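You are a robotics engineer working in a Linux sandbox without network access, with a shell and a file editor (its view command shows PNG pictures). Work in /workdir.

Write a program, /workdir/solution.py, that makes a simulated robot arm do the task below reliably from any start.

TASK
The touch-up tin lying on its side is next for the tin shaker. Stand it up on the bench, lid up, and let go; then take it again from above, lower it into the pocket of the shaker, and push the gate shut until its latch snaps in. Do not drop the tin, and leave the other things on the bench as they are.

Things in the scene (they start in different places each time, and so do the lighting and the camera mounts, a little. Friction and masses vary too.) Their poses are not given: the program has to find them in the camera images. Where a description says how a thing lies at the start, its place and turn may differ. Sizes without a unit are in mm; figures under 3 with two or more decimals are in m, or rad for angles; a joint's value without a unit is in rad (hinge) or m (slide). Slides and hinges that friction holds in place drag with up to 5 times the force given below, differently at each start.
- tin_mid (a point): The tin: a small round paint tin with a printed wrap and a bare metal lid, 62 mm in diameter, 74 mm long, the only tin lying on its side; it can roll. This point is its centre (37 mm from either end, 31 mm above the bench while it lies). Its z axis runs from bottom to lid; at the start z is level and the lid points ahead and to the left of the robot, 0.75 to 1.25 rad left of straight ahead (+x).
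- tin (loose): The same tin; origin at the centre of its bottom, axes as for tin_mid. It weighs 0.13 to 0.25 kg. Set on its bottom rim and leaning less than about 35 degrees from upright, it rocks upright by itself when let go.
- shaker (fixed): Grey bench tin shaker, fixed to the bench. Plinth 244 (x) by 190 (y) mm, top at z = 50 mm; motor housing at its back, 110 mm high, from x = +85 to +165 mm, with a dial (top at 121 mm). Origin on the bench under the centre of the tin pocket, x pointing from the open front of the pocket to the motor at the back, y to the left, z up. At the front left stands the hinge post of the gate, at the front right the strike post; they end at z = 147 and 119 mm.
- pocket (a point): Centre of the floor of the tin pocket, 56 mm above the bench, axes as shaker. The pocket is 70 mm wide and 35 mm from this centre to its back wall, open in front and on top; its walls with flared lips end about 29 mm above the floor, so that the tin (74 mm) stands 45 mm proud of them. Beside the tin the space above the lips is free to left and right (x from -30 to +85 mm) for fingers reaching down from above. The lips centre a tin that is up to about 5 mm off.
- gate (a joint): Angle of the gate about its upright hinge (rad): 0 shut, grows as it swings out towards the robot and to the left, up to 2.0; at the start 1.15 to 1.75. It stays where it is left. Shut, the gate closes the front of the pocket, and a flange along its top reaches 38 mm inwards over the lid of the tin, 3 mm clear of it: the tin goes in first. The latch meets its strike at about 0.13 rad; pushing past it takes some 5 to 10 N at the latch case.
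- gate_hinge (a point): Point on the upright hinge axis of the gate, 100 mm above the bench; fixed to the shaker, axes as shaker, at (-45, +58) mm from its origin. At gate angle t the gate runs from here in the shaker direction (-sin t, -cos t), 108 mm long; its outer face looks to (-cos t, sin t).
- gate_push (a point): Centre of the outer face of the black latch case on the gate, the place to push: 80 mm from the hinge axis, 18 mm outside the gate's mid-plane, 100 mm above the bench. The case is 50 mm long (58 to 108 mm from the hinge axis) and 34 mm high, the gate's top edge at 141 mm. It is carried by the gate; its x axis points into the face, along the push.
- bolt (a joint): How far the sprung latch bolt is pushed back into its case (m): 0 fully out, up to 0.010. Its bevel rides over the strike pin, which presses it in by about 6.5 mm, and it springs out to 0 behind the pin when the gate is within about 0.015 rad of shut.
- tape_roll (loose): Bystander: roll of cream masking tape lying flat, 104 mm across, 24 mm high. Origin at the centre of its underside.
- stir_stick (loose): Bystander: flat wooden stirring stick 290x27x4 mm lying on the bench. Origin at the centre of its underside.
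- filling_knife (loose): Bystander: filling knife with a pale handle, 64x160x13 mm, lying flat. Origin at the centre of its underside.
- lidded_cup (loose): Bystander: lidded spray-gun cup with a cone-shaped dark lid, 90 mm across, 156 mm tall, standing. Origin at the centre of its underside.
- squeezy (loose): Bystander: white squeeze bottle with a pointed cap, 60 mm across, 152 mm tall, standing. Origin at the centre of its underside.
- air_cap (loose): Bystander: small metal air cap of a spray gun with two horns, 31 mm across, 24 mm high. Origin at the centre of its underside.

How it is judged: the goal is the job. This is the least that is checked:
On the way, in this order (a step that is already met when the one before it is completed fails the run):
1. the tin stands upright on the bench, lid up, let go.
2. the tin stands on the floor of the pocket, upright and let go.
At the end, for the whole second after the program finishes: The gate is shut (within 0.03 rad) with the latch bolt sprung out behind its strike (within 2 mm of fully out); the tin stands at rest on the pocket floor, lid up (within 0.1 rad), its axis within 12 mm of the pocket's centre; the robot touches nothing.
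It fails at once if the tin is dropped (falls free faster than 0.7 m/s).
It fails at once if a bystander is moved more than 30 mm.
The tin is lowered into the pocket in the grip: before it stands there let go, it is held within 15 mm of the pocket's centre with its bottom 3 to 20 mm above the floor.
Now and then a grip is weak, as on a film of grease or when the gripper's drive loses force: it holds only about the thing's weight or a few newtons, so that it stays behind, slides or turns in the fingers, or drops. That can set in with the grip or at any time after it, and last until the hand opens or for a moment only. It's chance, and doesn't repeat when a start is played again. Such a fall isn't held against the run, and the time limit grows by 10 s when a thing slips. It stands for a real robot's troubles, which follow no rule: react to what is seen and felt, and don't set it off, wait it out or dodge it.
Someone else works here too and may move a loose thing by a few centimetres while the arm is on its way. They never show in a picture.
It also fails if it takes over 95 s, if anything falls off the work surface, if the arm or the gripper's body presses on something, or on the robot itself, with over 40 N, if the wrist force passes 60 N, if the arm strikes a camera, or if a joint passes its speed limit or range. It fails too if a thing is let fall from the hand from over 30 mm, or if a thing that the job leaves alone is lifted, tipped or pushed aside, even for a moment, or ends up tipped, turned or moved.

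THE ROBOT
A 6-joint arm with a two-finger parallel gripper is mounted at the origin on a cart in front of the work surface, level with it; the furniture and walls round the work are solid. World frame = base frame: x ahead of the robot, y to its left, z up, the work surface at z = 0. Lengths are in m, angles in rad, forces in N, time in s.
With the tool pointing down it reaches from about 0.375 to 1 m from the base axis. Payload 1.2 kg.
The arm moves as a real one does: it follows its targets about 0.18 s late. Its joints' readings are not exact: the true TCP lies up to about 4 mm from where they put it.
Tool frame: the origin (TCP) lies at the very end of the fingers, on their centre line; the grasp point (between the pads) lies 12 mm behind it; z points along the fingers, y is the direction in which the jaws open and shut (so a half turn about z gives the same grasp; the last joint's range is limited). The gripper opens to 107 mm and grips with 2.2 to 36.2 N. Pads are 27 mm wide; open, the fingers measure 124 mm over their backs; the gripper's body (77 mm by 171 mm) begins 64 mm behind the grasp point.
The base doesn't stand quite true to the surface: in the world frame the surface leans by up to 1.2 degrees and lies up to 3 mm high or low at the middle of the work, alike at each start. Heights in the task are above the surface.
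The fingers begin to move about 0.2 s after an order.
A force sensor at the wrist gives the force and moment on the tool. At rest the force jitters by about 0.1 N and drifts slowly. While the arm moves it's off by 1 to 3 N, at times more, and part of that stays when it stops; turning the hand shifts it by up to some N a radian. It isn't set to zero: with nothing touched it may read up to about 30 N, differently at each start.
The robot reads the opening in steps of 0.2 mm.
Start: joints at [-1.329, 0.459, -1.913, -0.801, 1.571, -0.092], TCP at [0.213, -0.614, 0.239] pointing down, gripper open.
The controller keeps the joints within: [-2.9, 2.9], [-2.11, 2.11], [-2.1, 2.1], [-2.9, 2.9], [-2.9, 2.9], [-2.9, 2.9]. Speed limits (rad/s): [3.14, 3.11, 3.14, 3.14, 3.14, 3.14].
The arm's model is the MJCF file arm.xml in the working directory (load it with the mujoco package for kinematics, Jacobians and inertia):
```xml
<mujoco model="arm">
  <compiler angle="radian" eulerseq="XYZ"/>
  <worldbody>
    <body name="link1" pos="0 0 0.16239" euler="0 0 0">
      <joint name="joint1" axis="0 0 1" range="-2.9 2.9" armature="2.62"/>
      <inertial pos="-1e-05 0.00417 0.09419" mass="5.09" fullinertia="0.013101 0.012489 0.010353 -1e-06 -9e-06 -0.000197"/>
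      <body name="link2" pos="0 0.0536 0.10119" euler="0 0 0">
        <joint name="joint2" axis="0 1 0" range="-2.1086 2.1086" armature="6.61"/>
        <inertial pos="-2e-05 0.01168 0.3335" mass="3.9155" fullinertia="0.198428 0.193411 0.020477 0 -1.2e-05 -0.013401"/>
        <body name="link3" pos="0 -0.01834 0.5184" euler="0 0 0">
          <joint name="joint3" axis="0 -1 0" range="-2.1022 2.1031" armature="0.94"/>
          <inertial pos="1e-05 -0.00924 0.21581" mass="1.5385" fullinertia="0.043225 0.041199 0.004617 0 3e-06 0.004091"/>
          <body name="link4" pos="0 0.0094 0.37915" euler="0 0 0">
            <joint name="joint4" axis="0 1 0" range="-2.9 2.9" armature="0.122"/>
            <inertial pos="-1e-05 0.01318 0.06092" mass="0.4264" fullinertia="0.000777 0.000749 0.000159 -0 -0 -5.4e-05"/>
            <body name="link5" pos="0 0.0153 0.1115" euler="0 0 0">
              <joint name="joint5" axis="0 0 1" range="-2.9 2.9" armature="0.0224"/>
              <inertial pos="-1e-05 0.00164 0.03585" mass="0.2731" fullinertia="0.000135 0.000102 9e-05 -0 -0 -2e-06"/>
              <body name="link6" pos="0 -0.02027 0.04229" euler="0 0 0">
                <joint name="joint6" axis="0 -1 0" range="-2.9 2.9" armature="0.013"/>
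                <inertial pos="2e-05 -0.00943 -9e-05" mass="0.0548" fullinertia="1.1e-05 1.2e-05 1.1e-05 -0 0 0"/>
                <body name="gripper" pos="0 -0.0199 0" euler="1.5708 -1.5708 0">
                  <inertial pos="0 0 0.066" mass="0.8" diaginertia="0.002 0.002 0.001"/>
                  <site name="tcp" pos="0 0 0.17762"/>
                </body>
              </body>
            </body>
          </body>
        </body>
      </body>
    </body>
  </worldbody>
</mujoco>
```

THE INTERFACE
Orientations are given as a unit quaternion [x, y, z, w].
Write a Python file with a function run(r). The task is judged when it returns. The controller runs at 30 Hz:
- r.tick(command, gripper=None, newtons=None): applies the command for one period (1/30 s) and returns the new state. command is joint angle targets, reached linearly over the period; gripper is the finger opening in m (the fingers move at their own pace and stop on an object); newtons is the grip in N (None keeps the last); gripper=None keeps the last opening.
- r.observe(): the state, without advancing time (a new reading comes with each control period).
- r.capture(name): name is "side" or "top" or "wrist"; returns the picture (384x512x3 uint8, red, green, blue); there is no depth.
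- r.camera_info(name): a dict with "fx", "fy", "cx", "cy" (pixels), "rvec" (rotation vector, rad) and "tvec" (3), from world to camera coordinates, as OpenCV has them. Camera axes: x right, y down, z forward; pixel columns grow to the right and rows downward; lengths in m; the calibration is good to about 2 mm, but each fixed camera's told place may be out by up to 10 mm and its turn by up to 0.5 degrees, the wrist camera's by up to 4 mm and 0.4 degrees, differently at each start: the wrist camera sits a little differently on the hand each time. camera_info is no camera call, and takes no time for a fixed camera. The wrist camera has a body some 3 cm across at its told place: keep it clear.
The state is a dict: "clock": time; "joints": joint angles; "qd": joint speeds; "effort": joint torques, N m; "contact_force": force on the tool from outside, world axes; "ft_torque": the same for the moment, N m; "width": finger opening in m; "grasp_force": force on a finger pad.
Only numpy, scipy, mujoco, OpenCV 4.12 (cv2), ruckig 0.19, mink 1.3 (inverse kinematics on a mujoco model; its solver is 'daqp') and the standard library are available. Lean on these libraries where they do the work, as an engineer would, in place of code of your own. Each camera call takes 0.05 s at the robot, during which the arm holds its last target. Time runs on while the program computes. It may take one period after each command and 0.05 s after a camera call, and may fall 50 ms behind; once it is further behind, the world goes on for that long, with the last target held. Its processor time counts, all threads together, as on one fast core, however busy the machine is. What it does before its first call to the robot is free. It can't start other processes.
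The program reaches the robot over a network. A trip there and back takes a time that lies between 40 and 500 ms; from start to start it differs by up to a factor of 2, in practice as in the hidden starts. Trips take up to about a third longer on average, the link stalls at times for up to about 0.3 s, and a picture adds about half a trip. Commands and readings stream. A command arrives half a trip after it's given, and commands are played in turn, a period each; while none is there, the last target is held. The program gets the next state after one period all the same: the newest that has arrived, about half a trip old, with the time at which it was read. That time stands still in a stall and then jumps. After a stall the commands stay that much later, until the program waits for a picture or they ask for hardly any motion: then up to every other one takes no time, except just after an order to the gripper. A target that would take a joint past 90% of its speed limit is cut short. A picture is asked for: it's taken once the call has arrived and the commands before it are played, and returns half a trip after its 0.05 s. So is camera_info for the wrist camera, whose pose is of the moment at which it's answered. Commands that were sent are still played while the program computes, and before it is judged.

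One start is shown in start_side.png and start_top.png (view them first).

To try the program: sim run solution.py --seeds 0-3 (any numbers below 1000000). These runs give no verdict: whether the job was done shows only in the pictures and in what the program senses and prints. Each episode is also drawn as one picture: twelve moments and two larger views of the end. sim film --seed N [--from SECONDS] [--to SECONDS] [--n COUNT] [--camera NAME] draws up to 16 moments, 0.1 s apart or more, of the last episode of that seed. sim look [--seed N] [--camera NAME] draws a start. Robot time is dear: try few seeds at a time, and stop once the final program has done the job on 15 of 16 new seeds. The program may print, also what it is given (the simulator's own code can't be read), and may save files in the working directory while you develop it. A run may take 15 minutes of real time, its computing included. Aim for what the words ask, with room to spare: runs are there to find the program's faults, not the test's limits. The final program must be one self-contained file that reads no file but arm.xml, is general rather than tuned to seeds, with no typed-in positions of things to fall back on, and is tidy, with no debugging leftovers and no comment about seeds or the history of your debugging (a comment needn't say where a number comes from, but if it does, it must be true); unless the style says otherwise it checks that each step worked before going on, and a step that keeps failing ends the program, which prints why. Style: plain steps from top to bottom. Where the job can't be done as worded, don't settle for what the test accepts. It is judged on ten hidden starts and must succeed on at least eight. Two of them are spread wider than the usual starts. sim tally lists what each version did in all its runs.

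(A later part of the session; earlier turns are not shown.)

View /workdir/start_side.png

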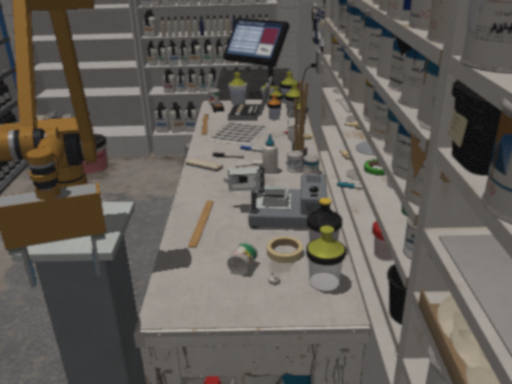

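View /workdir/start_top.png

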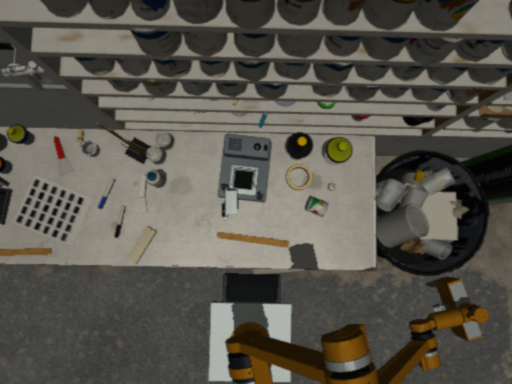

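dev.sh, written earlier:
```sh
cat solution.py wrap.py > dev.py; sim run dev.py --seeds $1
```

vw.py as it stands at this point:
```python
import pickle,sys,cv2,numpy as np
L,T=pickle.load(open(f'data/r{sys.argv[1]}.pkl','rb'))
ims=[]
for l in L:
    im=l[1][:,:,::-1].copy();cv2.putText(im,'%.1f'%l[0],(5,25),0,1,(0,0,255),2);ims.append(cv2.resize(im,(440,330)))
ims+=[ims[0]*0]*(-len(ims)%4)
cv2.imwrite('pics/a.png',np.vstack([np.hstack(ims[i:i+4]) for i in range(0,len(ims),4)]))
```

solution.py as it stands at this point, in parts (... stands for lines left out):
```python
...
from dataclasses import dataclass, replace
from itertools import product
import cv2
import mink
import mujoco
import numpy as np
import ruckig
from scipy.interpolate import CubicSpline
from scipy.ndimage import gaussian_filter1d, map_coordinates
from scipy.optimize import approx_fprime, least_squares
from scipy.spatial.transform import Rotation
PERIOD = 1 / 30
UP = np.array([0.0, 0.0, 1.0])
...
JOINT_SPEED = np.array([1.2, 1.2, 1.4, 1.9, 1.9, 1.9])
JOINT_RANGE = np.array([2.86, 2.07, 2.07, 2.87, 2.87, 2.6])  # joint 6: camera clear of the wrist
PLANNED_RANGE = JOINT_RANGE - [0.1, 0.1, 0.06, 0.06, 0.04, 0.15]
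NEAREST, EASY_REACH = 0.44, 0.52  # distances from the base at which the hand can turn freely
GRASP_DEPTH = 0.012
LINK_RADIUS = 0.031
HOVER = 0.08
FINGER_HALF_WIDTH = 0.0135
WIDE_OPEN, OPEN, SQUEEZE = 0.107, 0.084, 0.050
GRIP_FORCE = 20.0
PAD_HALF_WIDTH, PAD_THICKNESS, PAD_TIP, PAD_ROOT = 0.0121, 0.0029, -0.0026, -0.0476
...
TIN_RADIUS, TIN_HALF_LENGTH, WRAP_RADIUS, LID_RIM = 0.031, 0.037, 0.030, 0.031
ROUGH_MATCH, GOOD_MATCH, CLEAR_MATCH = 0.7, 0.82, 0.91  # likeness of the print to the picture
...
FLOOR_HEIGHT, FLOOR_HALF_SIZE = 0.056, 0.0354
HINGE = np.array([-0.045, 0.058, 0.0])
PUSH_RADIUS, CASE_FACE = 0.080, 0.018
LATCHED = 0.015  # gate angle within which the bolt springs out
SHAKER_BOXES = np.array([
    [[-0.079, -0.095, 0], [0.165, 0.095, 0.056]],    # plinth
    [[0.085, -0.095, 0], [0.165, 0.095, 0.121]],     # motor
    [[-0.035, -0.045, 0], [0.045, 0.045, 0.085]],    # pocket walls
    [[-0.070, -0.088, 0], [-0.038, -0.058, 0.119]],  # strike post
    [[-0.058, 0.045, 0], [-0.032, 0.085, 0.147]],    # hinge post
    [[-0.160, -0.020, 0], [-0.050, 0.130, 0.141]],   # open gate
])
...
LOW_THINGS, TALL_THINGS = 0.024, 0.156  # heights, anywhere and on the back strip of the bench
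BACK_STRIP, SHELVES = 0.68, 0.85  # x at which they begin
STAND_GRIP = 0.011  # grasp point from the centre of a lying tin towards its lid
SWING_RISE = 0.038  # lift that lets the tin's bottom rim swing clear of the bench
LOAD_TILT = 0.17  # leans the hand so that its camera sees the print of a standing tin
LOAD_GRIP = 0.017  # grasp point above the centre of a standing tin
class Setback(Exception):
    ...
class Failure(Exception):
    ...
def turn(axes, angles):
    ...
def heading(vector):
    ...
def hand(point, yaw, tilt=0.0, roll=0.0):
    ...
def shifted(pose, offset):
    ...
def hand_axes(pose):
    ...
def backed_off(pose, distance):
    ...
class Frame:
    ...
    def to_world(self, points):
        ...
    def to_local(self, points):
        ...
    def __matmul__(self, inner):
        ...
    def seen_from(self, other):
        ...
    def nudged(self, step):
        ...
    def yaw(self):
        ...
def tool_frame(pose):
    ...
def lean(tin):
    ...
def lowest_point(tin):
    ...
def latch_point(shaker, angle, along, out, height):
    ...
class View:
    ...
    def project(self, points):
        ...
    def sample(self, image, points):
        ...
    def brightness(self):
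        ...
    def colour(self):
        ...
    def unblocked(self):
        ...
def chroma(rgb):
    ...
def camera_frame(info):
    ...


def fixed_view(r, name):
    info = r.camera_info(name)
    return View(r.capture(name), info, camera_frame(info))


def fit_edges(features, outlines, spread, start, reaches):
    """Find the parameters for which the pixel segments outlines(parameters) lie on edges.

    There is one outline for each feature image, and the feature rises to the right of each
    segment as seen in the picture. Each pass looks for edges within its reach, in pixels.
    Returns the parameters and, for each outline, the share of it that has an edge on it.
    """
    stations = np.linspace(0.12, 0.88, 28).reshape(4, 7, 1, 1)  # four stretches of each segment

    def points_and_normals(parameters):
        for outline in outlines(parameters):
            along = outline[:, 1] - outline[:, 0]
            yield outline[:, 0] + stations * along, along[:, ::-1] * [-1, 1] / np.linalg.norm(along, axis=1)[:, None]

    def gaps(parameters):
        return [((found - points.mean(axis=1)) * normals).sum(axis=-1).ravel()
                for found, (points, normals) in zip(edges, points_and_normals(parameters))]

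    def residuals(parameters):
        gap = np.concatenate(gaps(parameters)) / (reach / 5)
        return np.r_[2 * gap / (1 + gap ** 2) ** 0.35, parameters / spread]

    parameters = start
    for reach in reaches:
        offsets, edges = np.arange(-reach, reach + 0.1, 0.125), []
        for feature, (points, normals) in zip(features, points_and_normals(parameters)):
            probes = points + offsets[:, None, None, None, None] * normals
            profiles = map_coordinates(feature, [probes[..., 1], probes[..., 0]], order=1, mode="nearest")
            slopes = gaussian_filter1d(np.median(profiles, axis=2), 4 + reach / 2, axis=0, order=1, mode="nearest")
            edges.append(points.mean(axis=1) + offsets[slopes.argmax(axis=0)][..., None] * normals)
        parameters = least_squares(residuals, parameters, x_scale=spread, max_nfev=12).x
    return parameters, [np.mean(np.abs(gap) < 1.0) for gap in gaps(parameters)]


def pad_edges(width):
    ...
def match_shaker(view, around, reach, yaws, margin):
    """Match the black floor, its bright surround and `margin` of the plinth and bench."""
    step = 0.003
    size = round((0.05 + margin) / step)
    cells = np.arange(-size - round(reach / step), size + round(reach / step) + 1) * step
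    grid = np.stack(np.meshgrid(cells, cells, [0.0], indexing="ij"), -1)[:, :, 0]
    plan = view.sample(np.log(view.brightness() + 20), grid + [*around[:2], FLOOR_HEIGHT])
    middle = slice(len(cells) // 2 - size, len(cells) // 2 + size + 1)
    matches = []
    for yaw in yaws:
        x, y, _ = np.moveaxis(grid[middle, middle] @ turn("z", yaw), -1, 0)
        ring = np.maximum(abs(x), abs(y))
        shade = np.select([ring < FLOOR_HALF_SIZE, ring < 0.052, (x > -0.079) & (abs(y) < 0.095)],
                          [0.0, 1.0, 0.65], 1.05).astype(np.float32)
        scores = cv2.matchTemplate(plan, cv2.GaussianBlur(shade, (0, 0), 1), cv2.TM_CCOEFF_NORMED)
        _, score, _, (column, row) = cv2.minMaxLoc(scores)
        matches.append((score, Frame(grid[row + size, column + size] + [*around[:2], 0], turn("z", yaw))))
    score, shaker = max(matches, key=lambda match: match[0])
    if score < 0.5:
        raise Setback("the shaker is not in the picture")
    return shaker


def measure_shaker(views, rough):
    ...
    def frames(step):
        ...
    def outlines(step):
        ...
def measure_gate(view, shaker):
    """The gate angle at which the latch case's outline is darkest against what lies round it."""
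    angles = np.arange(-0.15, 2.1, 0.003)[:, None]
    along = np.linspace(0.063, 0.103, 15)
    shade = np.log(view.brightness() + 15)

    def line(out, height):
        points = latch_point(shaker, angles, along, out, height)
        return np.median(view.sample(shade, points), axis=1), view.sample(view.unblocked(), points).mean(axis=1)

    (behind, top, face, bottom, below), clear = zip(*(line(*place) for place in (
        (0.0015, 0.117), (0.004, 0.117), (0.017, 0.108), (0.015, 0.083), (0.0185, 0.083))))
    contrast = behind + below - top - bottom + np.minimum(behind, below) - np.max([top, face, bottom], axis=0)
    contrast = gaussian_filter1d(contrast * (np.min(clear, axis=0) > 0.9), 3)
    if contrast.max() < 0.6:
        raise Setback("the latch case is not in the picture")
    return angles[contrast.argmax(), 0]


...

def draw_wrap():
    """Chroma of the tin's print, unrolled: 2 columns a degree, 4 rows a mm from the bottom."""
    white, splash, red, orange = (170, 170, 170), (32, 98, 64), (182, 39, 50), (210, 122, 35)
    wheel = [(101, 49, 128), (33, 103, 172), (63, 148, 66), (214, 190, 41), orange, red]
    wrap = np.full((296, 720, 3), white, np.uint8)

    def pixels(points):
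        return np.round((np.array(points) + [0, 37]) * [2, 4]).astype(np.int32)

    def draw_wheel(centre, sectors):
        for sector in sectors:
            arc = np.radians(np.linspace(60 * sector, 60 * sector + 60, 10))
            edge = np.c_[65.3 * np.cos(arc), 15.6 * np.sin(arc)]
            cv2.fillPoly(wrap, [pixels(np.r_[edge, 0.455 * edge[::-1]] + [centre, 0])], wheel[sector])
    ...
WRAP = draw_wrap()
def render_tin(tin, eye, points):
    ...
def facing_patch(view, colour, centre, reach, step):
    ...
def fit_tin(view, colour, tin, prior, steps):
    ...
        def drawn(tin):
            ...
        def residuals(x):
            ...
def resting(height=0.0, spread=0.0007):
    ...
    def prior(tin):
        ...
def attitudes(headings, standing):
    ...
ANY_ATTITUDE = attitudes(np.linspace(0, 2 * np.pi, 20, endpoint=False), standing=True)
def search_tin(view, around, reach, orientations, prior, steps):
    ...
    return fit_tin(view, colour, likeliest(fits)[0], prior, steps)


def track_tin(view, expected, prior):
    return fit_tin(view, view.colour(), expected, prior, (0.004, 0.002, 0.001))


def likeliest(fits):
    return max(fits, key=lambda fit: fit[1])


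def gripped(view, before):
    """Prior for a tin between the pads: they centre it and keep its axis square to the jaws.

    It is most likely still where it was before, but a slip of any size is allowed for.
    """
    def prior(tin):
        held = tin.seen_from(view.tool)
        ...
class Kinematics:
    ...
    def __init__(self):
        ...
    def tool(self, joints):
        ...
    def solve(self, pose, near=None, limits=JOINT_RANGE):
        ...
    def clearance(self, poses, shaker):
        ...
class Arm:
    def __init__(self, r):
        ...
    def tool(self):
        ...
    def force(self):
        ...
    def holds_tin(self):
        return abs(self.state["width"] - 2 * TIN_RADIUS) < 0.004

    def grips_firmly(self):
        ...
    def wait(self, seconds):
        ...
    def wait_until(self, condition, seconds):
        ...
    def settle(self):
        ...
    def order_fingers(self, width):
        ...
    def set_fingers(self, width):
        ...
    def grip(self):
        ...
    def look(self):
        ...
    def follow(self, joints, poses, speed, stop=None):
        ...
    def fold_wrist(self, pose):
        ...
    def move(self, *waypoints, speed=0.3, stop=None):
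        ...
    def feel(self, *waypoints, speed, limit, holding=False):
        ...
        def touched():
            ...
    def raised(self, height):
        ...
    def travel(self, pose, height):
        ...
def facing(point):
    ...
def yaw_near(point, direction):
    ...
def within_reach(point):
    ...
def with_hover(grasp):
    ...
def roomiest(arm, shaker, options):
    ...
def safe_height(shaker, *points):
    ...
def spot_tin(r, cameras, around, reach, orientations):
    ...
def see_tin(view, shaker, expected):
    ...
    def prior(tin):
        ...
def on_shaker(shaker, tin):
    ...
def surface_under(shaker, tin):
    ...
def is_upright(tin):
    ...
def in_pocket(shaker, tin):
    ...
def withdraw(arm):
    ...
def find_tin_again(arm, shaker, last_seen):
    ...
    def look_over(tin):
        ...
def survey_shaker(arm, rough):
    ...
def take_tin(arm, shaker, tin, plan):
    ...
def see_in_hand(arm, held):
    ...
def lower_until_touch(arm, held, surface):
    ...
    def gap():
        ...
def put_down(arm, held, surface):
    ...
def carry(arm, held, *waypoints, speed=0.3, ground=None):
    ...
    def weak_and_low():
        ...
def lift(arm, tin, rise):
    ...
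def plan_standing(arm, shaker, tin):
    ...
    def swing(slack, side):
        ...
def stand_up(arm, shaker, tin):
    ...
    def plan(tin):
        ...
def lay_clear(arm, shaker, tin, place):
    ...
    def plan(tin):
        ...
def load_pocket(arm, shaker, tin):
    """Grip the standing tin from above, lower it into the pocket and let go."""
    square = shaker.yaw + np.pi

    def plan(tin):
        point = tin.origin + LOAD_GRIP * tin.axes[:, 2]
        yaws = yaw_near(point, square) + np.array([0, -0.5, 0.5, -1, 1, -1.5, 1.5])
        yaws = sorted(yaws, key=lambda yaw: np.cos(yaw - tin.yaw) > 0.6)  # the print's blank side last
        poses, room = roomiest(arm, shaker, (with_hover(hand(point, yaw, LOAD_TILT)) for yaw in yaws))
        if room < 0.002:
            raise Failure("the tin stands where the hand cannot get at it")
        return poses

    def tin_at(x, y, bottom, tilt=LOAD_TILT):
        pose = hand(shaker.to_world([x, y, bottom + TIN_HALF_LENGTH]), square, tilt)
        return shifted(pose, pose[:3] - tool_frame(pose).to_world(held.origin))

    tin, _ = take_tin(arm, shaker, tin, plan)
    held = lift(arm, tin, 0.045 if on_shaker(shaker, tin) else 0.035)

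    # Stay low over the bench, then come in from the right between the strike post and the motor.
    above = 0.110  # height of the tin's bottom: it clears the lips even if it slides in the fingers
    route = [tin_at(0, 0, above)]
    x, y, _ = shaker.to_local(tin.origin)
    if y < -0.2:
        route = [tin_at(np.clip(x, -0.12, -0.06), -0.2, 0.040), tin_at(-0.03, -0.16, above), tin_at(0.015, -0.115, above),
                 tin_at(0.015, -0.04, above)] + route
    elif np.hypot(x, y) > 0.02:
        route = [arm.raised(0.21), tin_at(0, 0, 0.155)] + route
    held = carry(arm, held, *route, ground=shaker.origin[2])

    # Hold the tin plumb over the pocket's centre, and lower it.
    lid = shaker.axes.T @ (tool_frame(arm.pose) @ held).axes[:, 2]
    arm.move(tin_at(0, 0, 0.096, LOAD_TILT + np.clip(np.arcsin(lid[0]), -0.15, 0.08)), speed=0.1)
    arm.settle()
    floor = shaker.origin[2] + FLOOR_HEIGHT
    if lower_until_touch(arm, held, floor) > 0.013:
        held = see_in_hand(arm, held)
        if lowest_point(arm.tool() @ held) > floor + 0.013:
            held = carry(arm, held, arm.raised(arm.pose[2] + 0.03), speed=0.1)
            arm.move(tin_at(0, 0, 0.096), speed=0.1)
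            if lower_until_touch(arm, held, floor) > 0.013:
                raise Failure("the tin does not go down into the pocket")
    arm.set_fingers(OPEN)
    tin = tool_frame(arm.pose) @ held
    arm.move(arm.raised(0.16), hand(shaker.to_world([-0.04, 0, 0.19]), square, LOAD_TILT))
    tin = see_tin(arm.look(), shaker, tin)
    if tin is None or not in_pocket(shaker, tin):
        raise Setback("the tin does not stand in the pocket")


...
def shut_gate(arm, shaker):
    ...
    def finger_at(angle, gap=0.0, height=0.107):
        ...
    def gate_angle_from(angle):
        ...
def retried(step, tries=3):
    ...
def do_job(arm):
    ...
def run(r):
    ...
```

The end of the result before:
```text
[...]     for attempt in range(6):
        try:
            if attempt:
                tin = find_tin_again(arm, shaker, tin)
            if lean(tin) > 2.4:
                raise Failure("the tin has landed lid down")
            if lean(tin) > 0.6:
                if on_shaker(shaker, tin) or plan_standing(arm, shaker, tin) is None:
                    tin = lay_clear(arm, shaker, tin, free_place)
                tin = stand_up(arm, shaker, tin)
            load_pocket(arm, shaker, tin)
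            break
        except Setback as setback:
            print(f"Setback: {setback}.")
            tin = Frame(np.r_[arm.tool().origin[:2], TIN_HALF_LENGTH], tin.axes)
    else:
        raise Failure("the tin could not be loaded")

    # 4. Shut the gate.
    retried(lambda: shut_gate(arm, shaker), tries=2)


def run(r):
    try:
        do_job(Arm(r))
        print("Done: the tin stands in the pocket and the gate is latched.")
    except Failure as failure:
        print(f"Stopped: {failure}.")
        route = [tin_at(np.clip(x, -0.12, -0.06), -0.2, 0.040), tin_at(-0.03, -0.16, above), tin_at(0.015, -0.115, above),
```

```bash
cd /workdir; python - <<'E'
s=open('solution.py').read()
def rep(a,b):
    global s
    assert s.count(a)==1,(a,s.count(a));s=s.replace(a,b)
rep('''return abs(self.state["width"] - 2 * TIN_RADIUS) < 0.004''','''return SQUEEZE + 0.003 < self.state["width"] < 2 * TIN_RADIUS + 0.004''')
rep('''        route = [tin_at(np.clip(x, -0.12, -0.06), -0.2, 0.040), tin_at(-0.03, -0.16, above), tin_at(0.015, -0.115, above),
                 tin_at(0.015, -0.04, above)] + route''','''        route = [tin_at(np.clip(x, -0.12, -0.06), -0.2, 0.040), tin_at(-0.03, -0.16, above),
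                 tin_at(0.015, -0.115, above), tin_at(0.015, -0.04, above)] + route''')
rep("    (behind, top, face, bottom, below), clear","    # Lines along the case, across its outline from behind its top to below its outer face.\n    (behind, top, face, bottom, below), clear")
rep("    def pixels(points):\n","    def pixels(points):\n        \"\"\"From degrees round the tin and mm above its centre.\"\"\"\n")
rep("    score, shaker = max(matches, key=lambda match: match[0])","    shaker, score = likeliest(matches)")
rep('''matches.append((score, Frame(grid[row + size, column + size] + [*around[:2], 0], turn("z", yaw))))''','''matches.append((Frame(grid[row + size, column + size] + [*around[:2], 0], turn("z", yaw)), score))''')
rep('''def likeliest(fits):
    return max(fits, key=lambda fit: fit[1])


''','')
rep("def fit_edges(",'''def likeliest(fits):
    """The best of some (pose, score) pairs."""
    return max(fits, key=lambda fit: fit[1])


def fit_edges(''')
open('solution.py','w').write(s)
E
OMP_NUM_THREADS=1 python mock.py 30 | cut -c1-200; sim run solution.py --seeds 100-105
```

```text
slip 0 bad 0 [45.13444444  1.90183824  0.74799481] [54.86666667  1.91672295  0.80972133]
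1 16 [0.58 0.08 0.  ] 0.04 tin [ 0.36 -0.17  0.03] 1.57 gate 1.41 now [ 0.01 -0.1   0.03] 1.6 ['Setback: the tin slipped out of the fingers.', 'Stopped: the tin lies where the hand cannot get at it.',
slip 1 bad 1 [55.45333333  1.90303937  0.74348669] [70.5         1.91890577  0.78768718]
seed 100: ran (48.5 s, 0.47 s of it while the program computed)
  peaks (forces smoothed over 0.04 s; joint_speed as a share of its limit): {'wrist_N': 21.6, 'joint_speed': 0.61}
  printed:
    Done: the tin stands in the pocket and the gate is latched.
seed 101: ran (47.93 s, 0.49 s of it while the program computed)
  peaks (forces smoothed over 0.04 s; joint_speed as a share of its limit): {'wrist_N': 21.68, 'joint_speed': 0.61}
  printed:
    Done: the tin stands in the pocket and the gate is latched.
seed 102: ran (50.15 s, 1.14 s of it while the program computed)
  peaks (forces smoothed over 0.04 s; joint_speed as a share of its limit): {'wrist_N': 22.05, 'joint_speed': 0.61}; upsets: ['tin was moved 26 mm at 7.4 s']
  printed:
    Done: the tin stands in the pocket and the gate is latched.
seed 103: ran (50.63 s, 1.11 s of it while the program computed)
  peaks (forces smoothed over 0.04 s; joint_speed as a share of its limit): {'wrist_N': 22.52, 'joint_speed': 0.61}; upsets: ['tin was moved 18 mm at 7.3 s']
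  printed:
    Done: the tin stands in the pocket and the gate is latched.
seed 104: ran (48.08 s, 0.46 s of it while the program computed)
  peaks (forces smoothed over 0.04 s; joint_speed as a share of its limit): {'wrist_N': 22.89, 'joint_speed': 0.61}
  printed:
    Done: the tin stands in the pocket and the gate is latched.
seed 105: ran (56.69 s, 0.5 s of it while the program computed)
  peaks (forces smoothed over 0.04 s; joint_speed as a share of its limit): {'wrist_N': 21.8, 'joint_speed': 0.61}; upsets: ['tin was moved 29 mm at 7.8 s']
  printed:
    Setback: the tin slipped out of the fingers.
    Done: the tin stands in the pocket and the gate is latched.
seed 100 drawn, picture: /workdir/pics/film_29_100.png
seed 101 drawn, picture: /workdir/pics/film_29_101.png
seed 102 drawn, picture: /workdir/pics/film_29_102.png
seed 103 drawn, picture: /workdir/pics/film_29_103.png
seed 104 drawn, picture: /workdir/pics/film_29_104.png
seed 105 drawn, picture: /workdir/pics/film_29_105.png
6 run
```

```bash
cd /workdir; sim run solution.py --seeds 106-115 | grep -v drawn; python -c "
import cv2,glob,numpy as np
ims=[]
for s in range(100,116):
    im=cv2.imread(sorted(glob.glob(f'pics/film_*_{s}.png'))[-1])[675:]
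    x=np.hstack([cv2.resize(im[150:430,120:520],(280,196)),cv2.resize(im[130:320,800:1070],(280,196))]);cv2.putText(x,str(s),(3,20),0,.7,(0,0,255),2);ims.append(x)
ims+=[ims[0]*0]*2
cv2.imwrite('pics/a.png',np.vstack([np.hstack(ims[i:i+3]) for i in range(0,18,3)]))"
```

View /workdir/pics/a.png

```text
seed 106: ran (49.48 s, 0.48 s of it while the program computed)
  peaks (forces smoothed over 0.04 s; joint_speed as a share of its limit): {'wrist_N': 21.68, 'joint_speed': 0.61}
  printed:
    Done: the tin stands in the pocket and the gate is latched.
seed 107: ran (48.12 s, 0.51 s of it while the program computed)
  peaks (forces smoothed over 0.04 s; joint_speed as a share of its limit): {'wrist_N': 22.19, 'joint_speed': 0.61}
  printed:
    Done: the tin stands in the pocket and the gate is latched.
seed 108: ran (47.06 s, 0.51 s of it while the program computed)
  peaks (forces smoothed over 0.04 s; joint_speed as a share of its limit): {'wrist_N': 22.6, 'joint_speed': 0.61}
  printed:
    Done: the tin stands in the pocket and the gate is latched.
seed 109: ran (49.08 s, 0.48 s of it while the program computed)
  peaks (forces smoothed over 0.04 s; joint_speed as a share of its limit): {'wrist_N': 21.69, 'joint_speed': 0.61}
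  printed:
    Done: the tin stands in the pocket and the gate is latched.
seed 110: ran (48.82 s, 0.5 s of it while the program computed)
  peaks (forces smoothed over 0.04 s; joint_speed as a share of its limit): {'wrist_N': 22.87, 'joint_speed': 0.61}
  printed:
    Done: the tin stands in the pocket and the gate is latched.
seed 111: ran (47.85 s, 0.49 s of it while the program computed)
  peaks (forces smoothed over 0.04 s; joint_speed as a share of its limit): {'wrist_N': 21.69, 'joint_speed': 0.61}
  printed:
    Done: the tin stands in the pocket and the gate is latched.
seed 112: ran (46.98 s, 0.51 s of it while the program computed)
  peaks (forces smoothed over 0.04 s; joint_speed as a share of its limit): {'wrist_N': 21.66, 'joint_speed': 0.61}
  printed:
    Done: the tin stands in the pocket and the gate is latched.
seed 113: ran (46.59 s, 0.55 s of it while the program computed)
  peaks (forces smoothed over 0.04 s; joint_speed as a share of its limit): {'wrist_N': 20.93, 'joint_speed': 0.61}
  printed:
    Done: the tin stands in the pocket and the gate is latched.
seed 114: ran (46.81 s, 0.49 s of it while the program computed)
  peaks (forces smoothed over 0.04 s; joint_speed as a share of its limit): {'wrist_N': 21.76, 'joint_speed': 0.61}
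  printed:
    Done: the tin stands in the pocket and the gate is latched.
seed 115: ran (46.65 s, 0.48 s of it while the program computed)
  peaks (forces smoothed over 0.04 s; joint_speed as a share of its limit): {'wrist_N': 21.69, 'joint_speed': 0.61}
  printed:
    Done: the tin stands in the pocket and the gate is latched.
10 run
```

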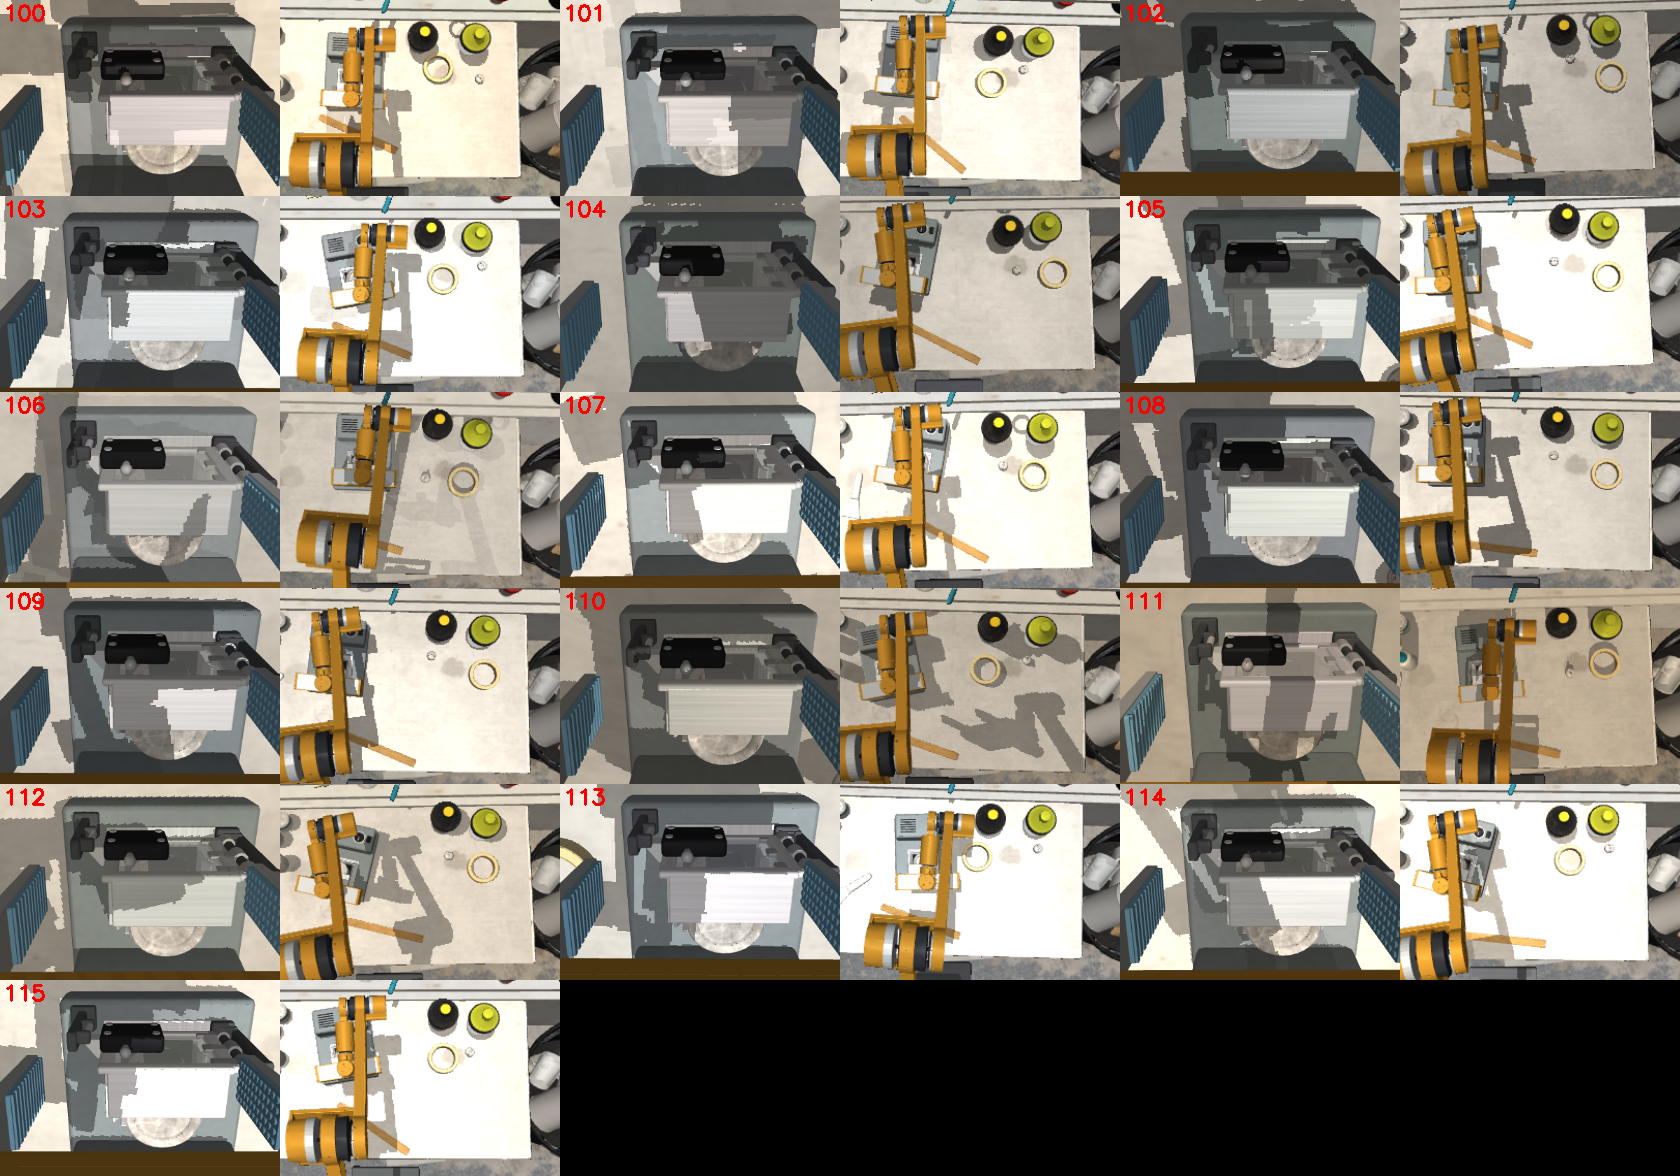

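```bash
cd /workdir; sim tally; sim film --seed 105 --from 10 --to 32 --n 16; mkdir -p dev; mv base.py cal*.py probe*.py p.py t*.py off.py ld.py vw.py mock.py wrap.py fault.py f[1-4].py dev.py dev.sh s_new.py o[1-4].txt m.txt p0_0.pkl data dev/; rm -rf __pycache__; ls; ls -t pics | head -1
```

```text
versions 1-5: 5 runs
version 6, dev.py: 2 runs, on seeds 1-2; peak wrist force 26 N, highest fall 0 mm, largest shift of a thing to be left alone 0 mm
version 7, dev.py: 6 runs, on seeds 3-8; peak wrist force 26 N, highest fall 1 mm, largest shift of a thing to be left alone 0 mm
version 8, dev.py: 2 runs, on seeds 4-5; peak wrist force 22 N, highest fall 0 mm, largest shift of a thing to be left alone 0 mm
version 9, f1.py: 1 runs, on seeds 9; peak wrist force 22 N, highest fall 3 mm, largest shift of a thing to be left alone 0 mm
version 10, f2.py: 1 runs, on seeds 10; peak wrist force 22 N, highest fall 30 mm, largest shift of a thing to be left alone 0 mm
version 11, f3.py: 1 runs, on seeds 11; peak wrist force 22 N, highest fall 0 mm, largest shift of a thing to be left alone 0 mm
version 12, f4.py: 1 runs, on seeds 12; peak wrist force 23 N, highest fall 0 mm, largest shift of a thing to be left alone 0 mm
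version 13, f2.py: 1 runs, on seeds 14; peak wrist force 6 N, highest fall 24 mm, largest shift of a thing to be left alone 0 mm
version 14, f3.py: 1 runs, on seeds 15; peak wrist force 22 N, highest fall 10 mm, largest shift of a thing to be left alone 0 mm
version 15, f1.py: 1 runs, on seeds 13; peak wrist force 21 N, highest fall 21 mm, largest shift of a thing to be left alone 0 mm
version 16, f4.py: 1 runs, on seeds 16; peak wrist force 20 N, highest fall 2 mm, largest shift of a thing to be left alone 0 mm
version 17, solution.py as it stands: 16 runs, on seeds 100-115; peak wrist force 23 N, highest fall 1 mm, largest shift of a thing to be left alone 0 mm
picture: /workdir/pics/part_1_105.png
arm.xml
dev
pics
solution.py
start_side.png
start_top.png
part_1_105.png
```

View /workdir/pics/part_1_105.png

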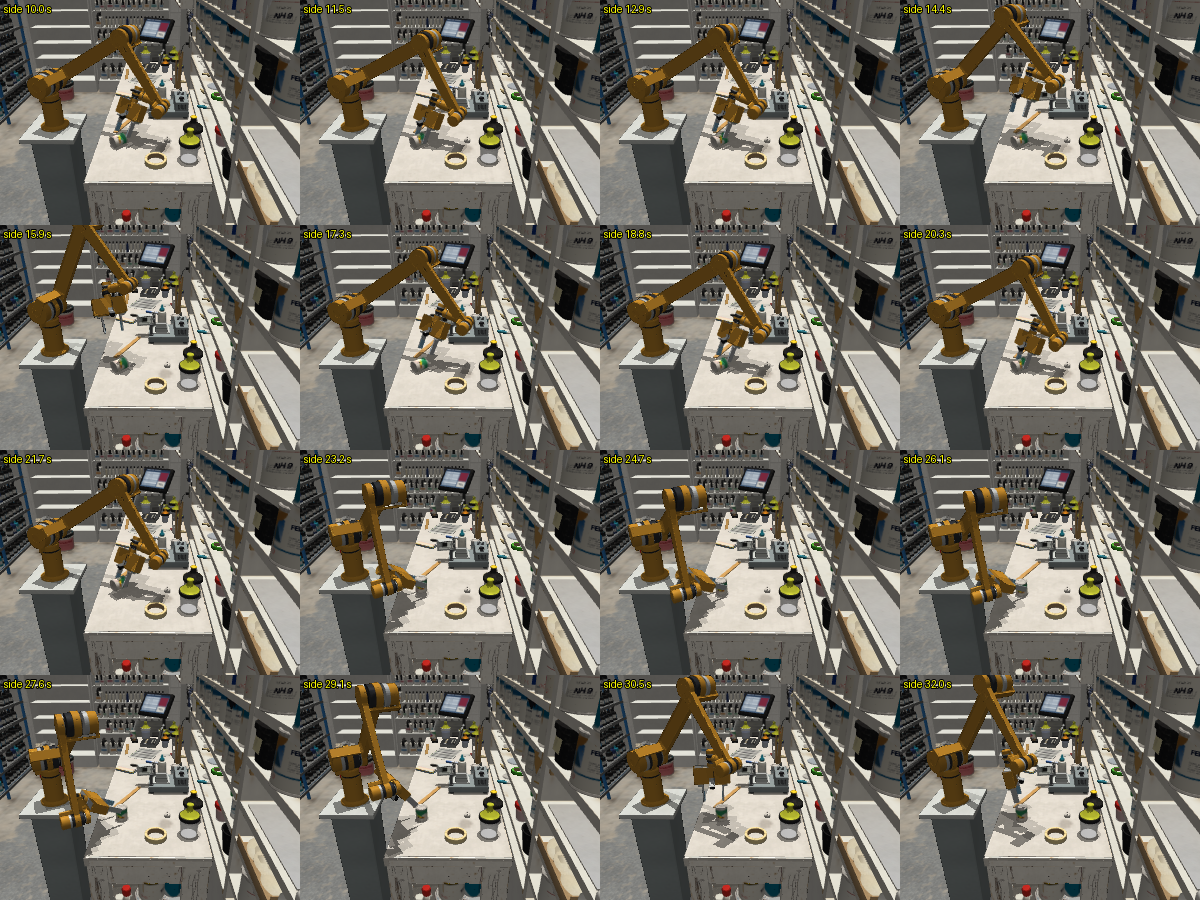

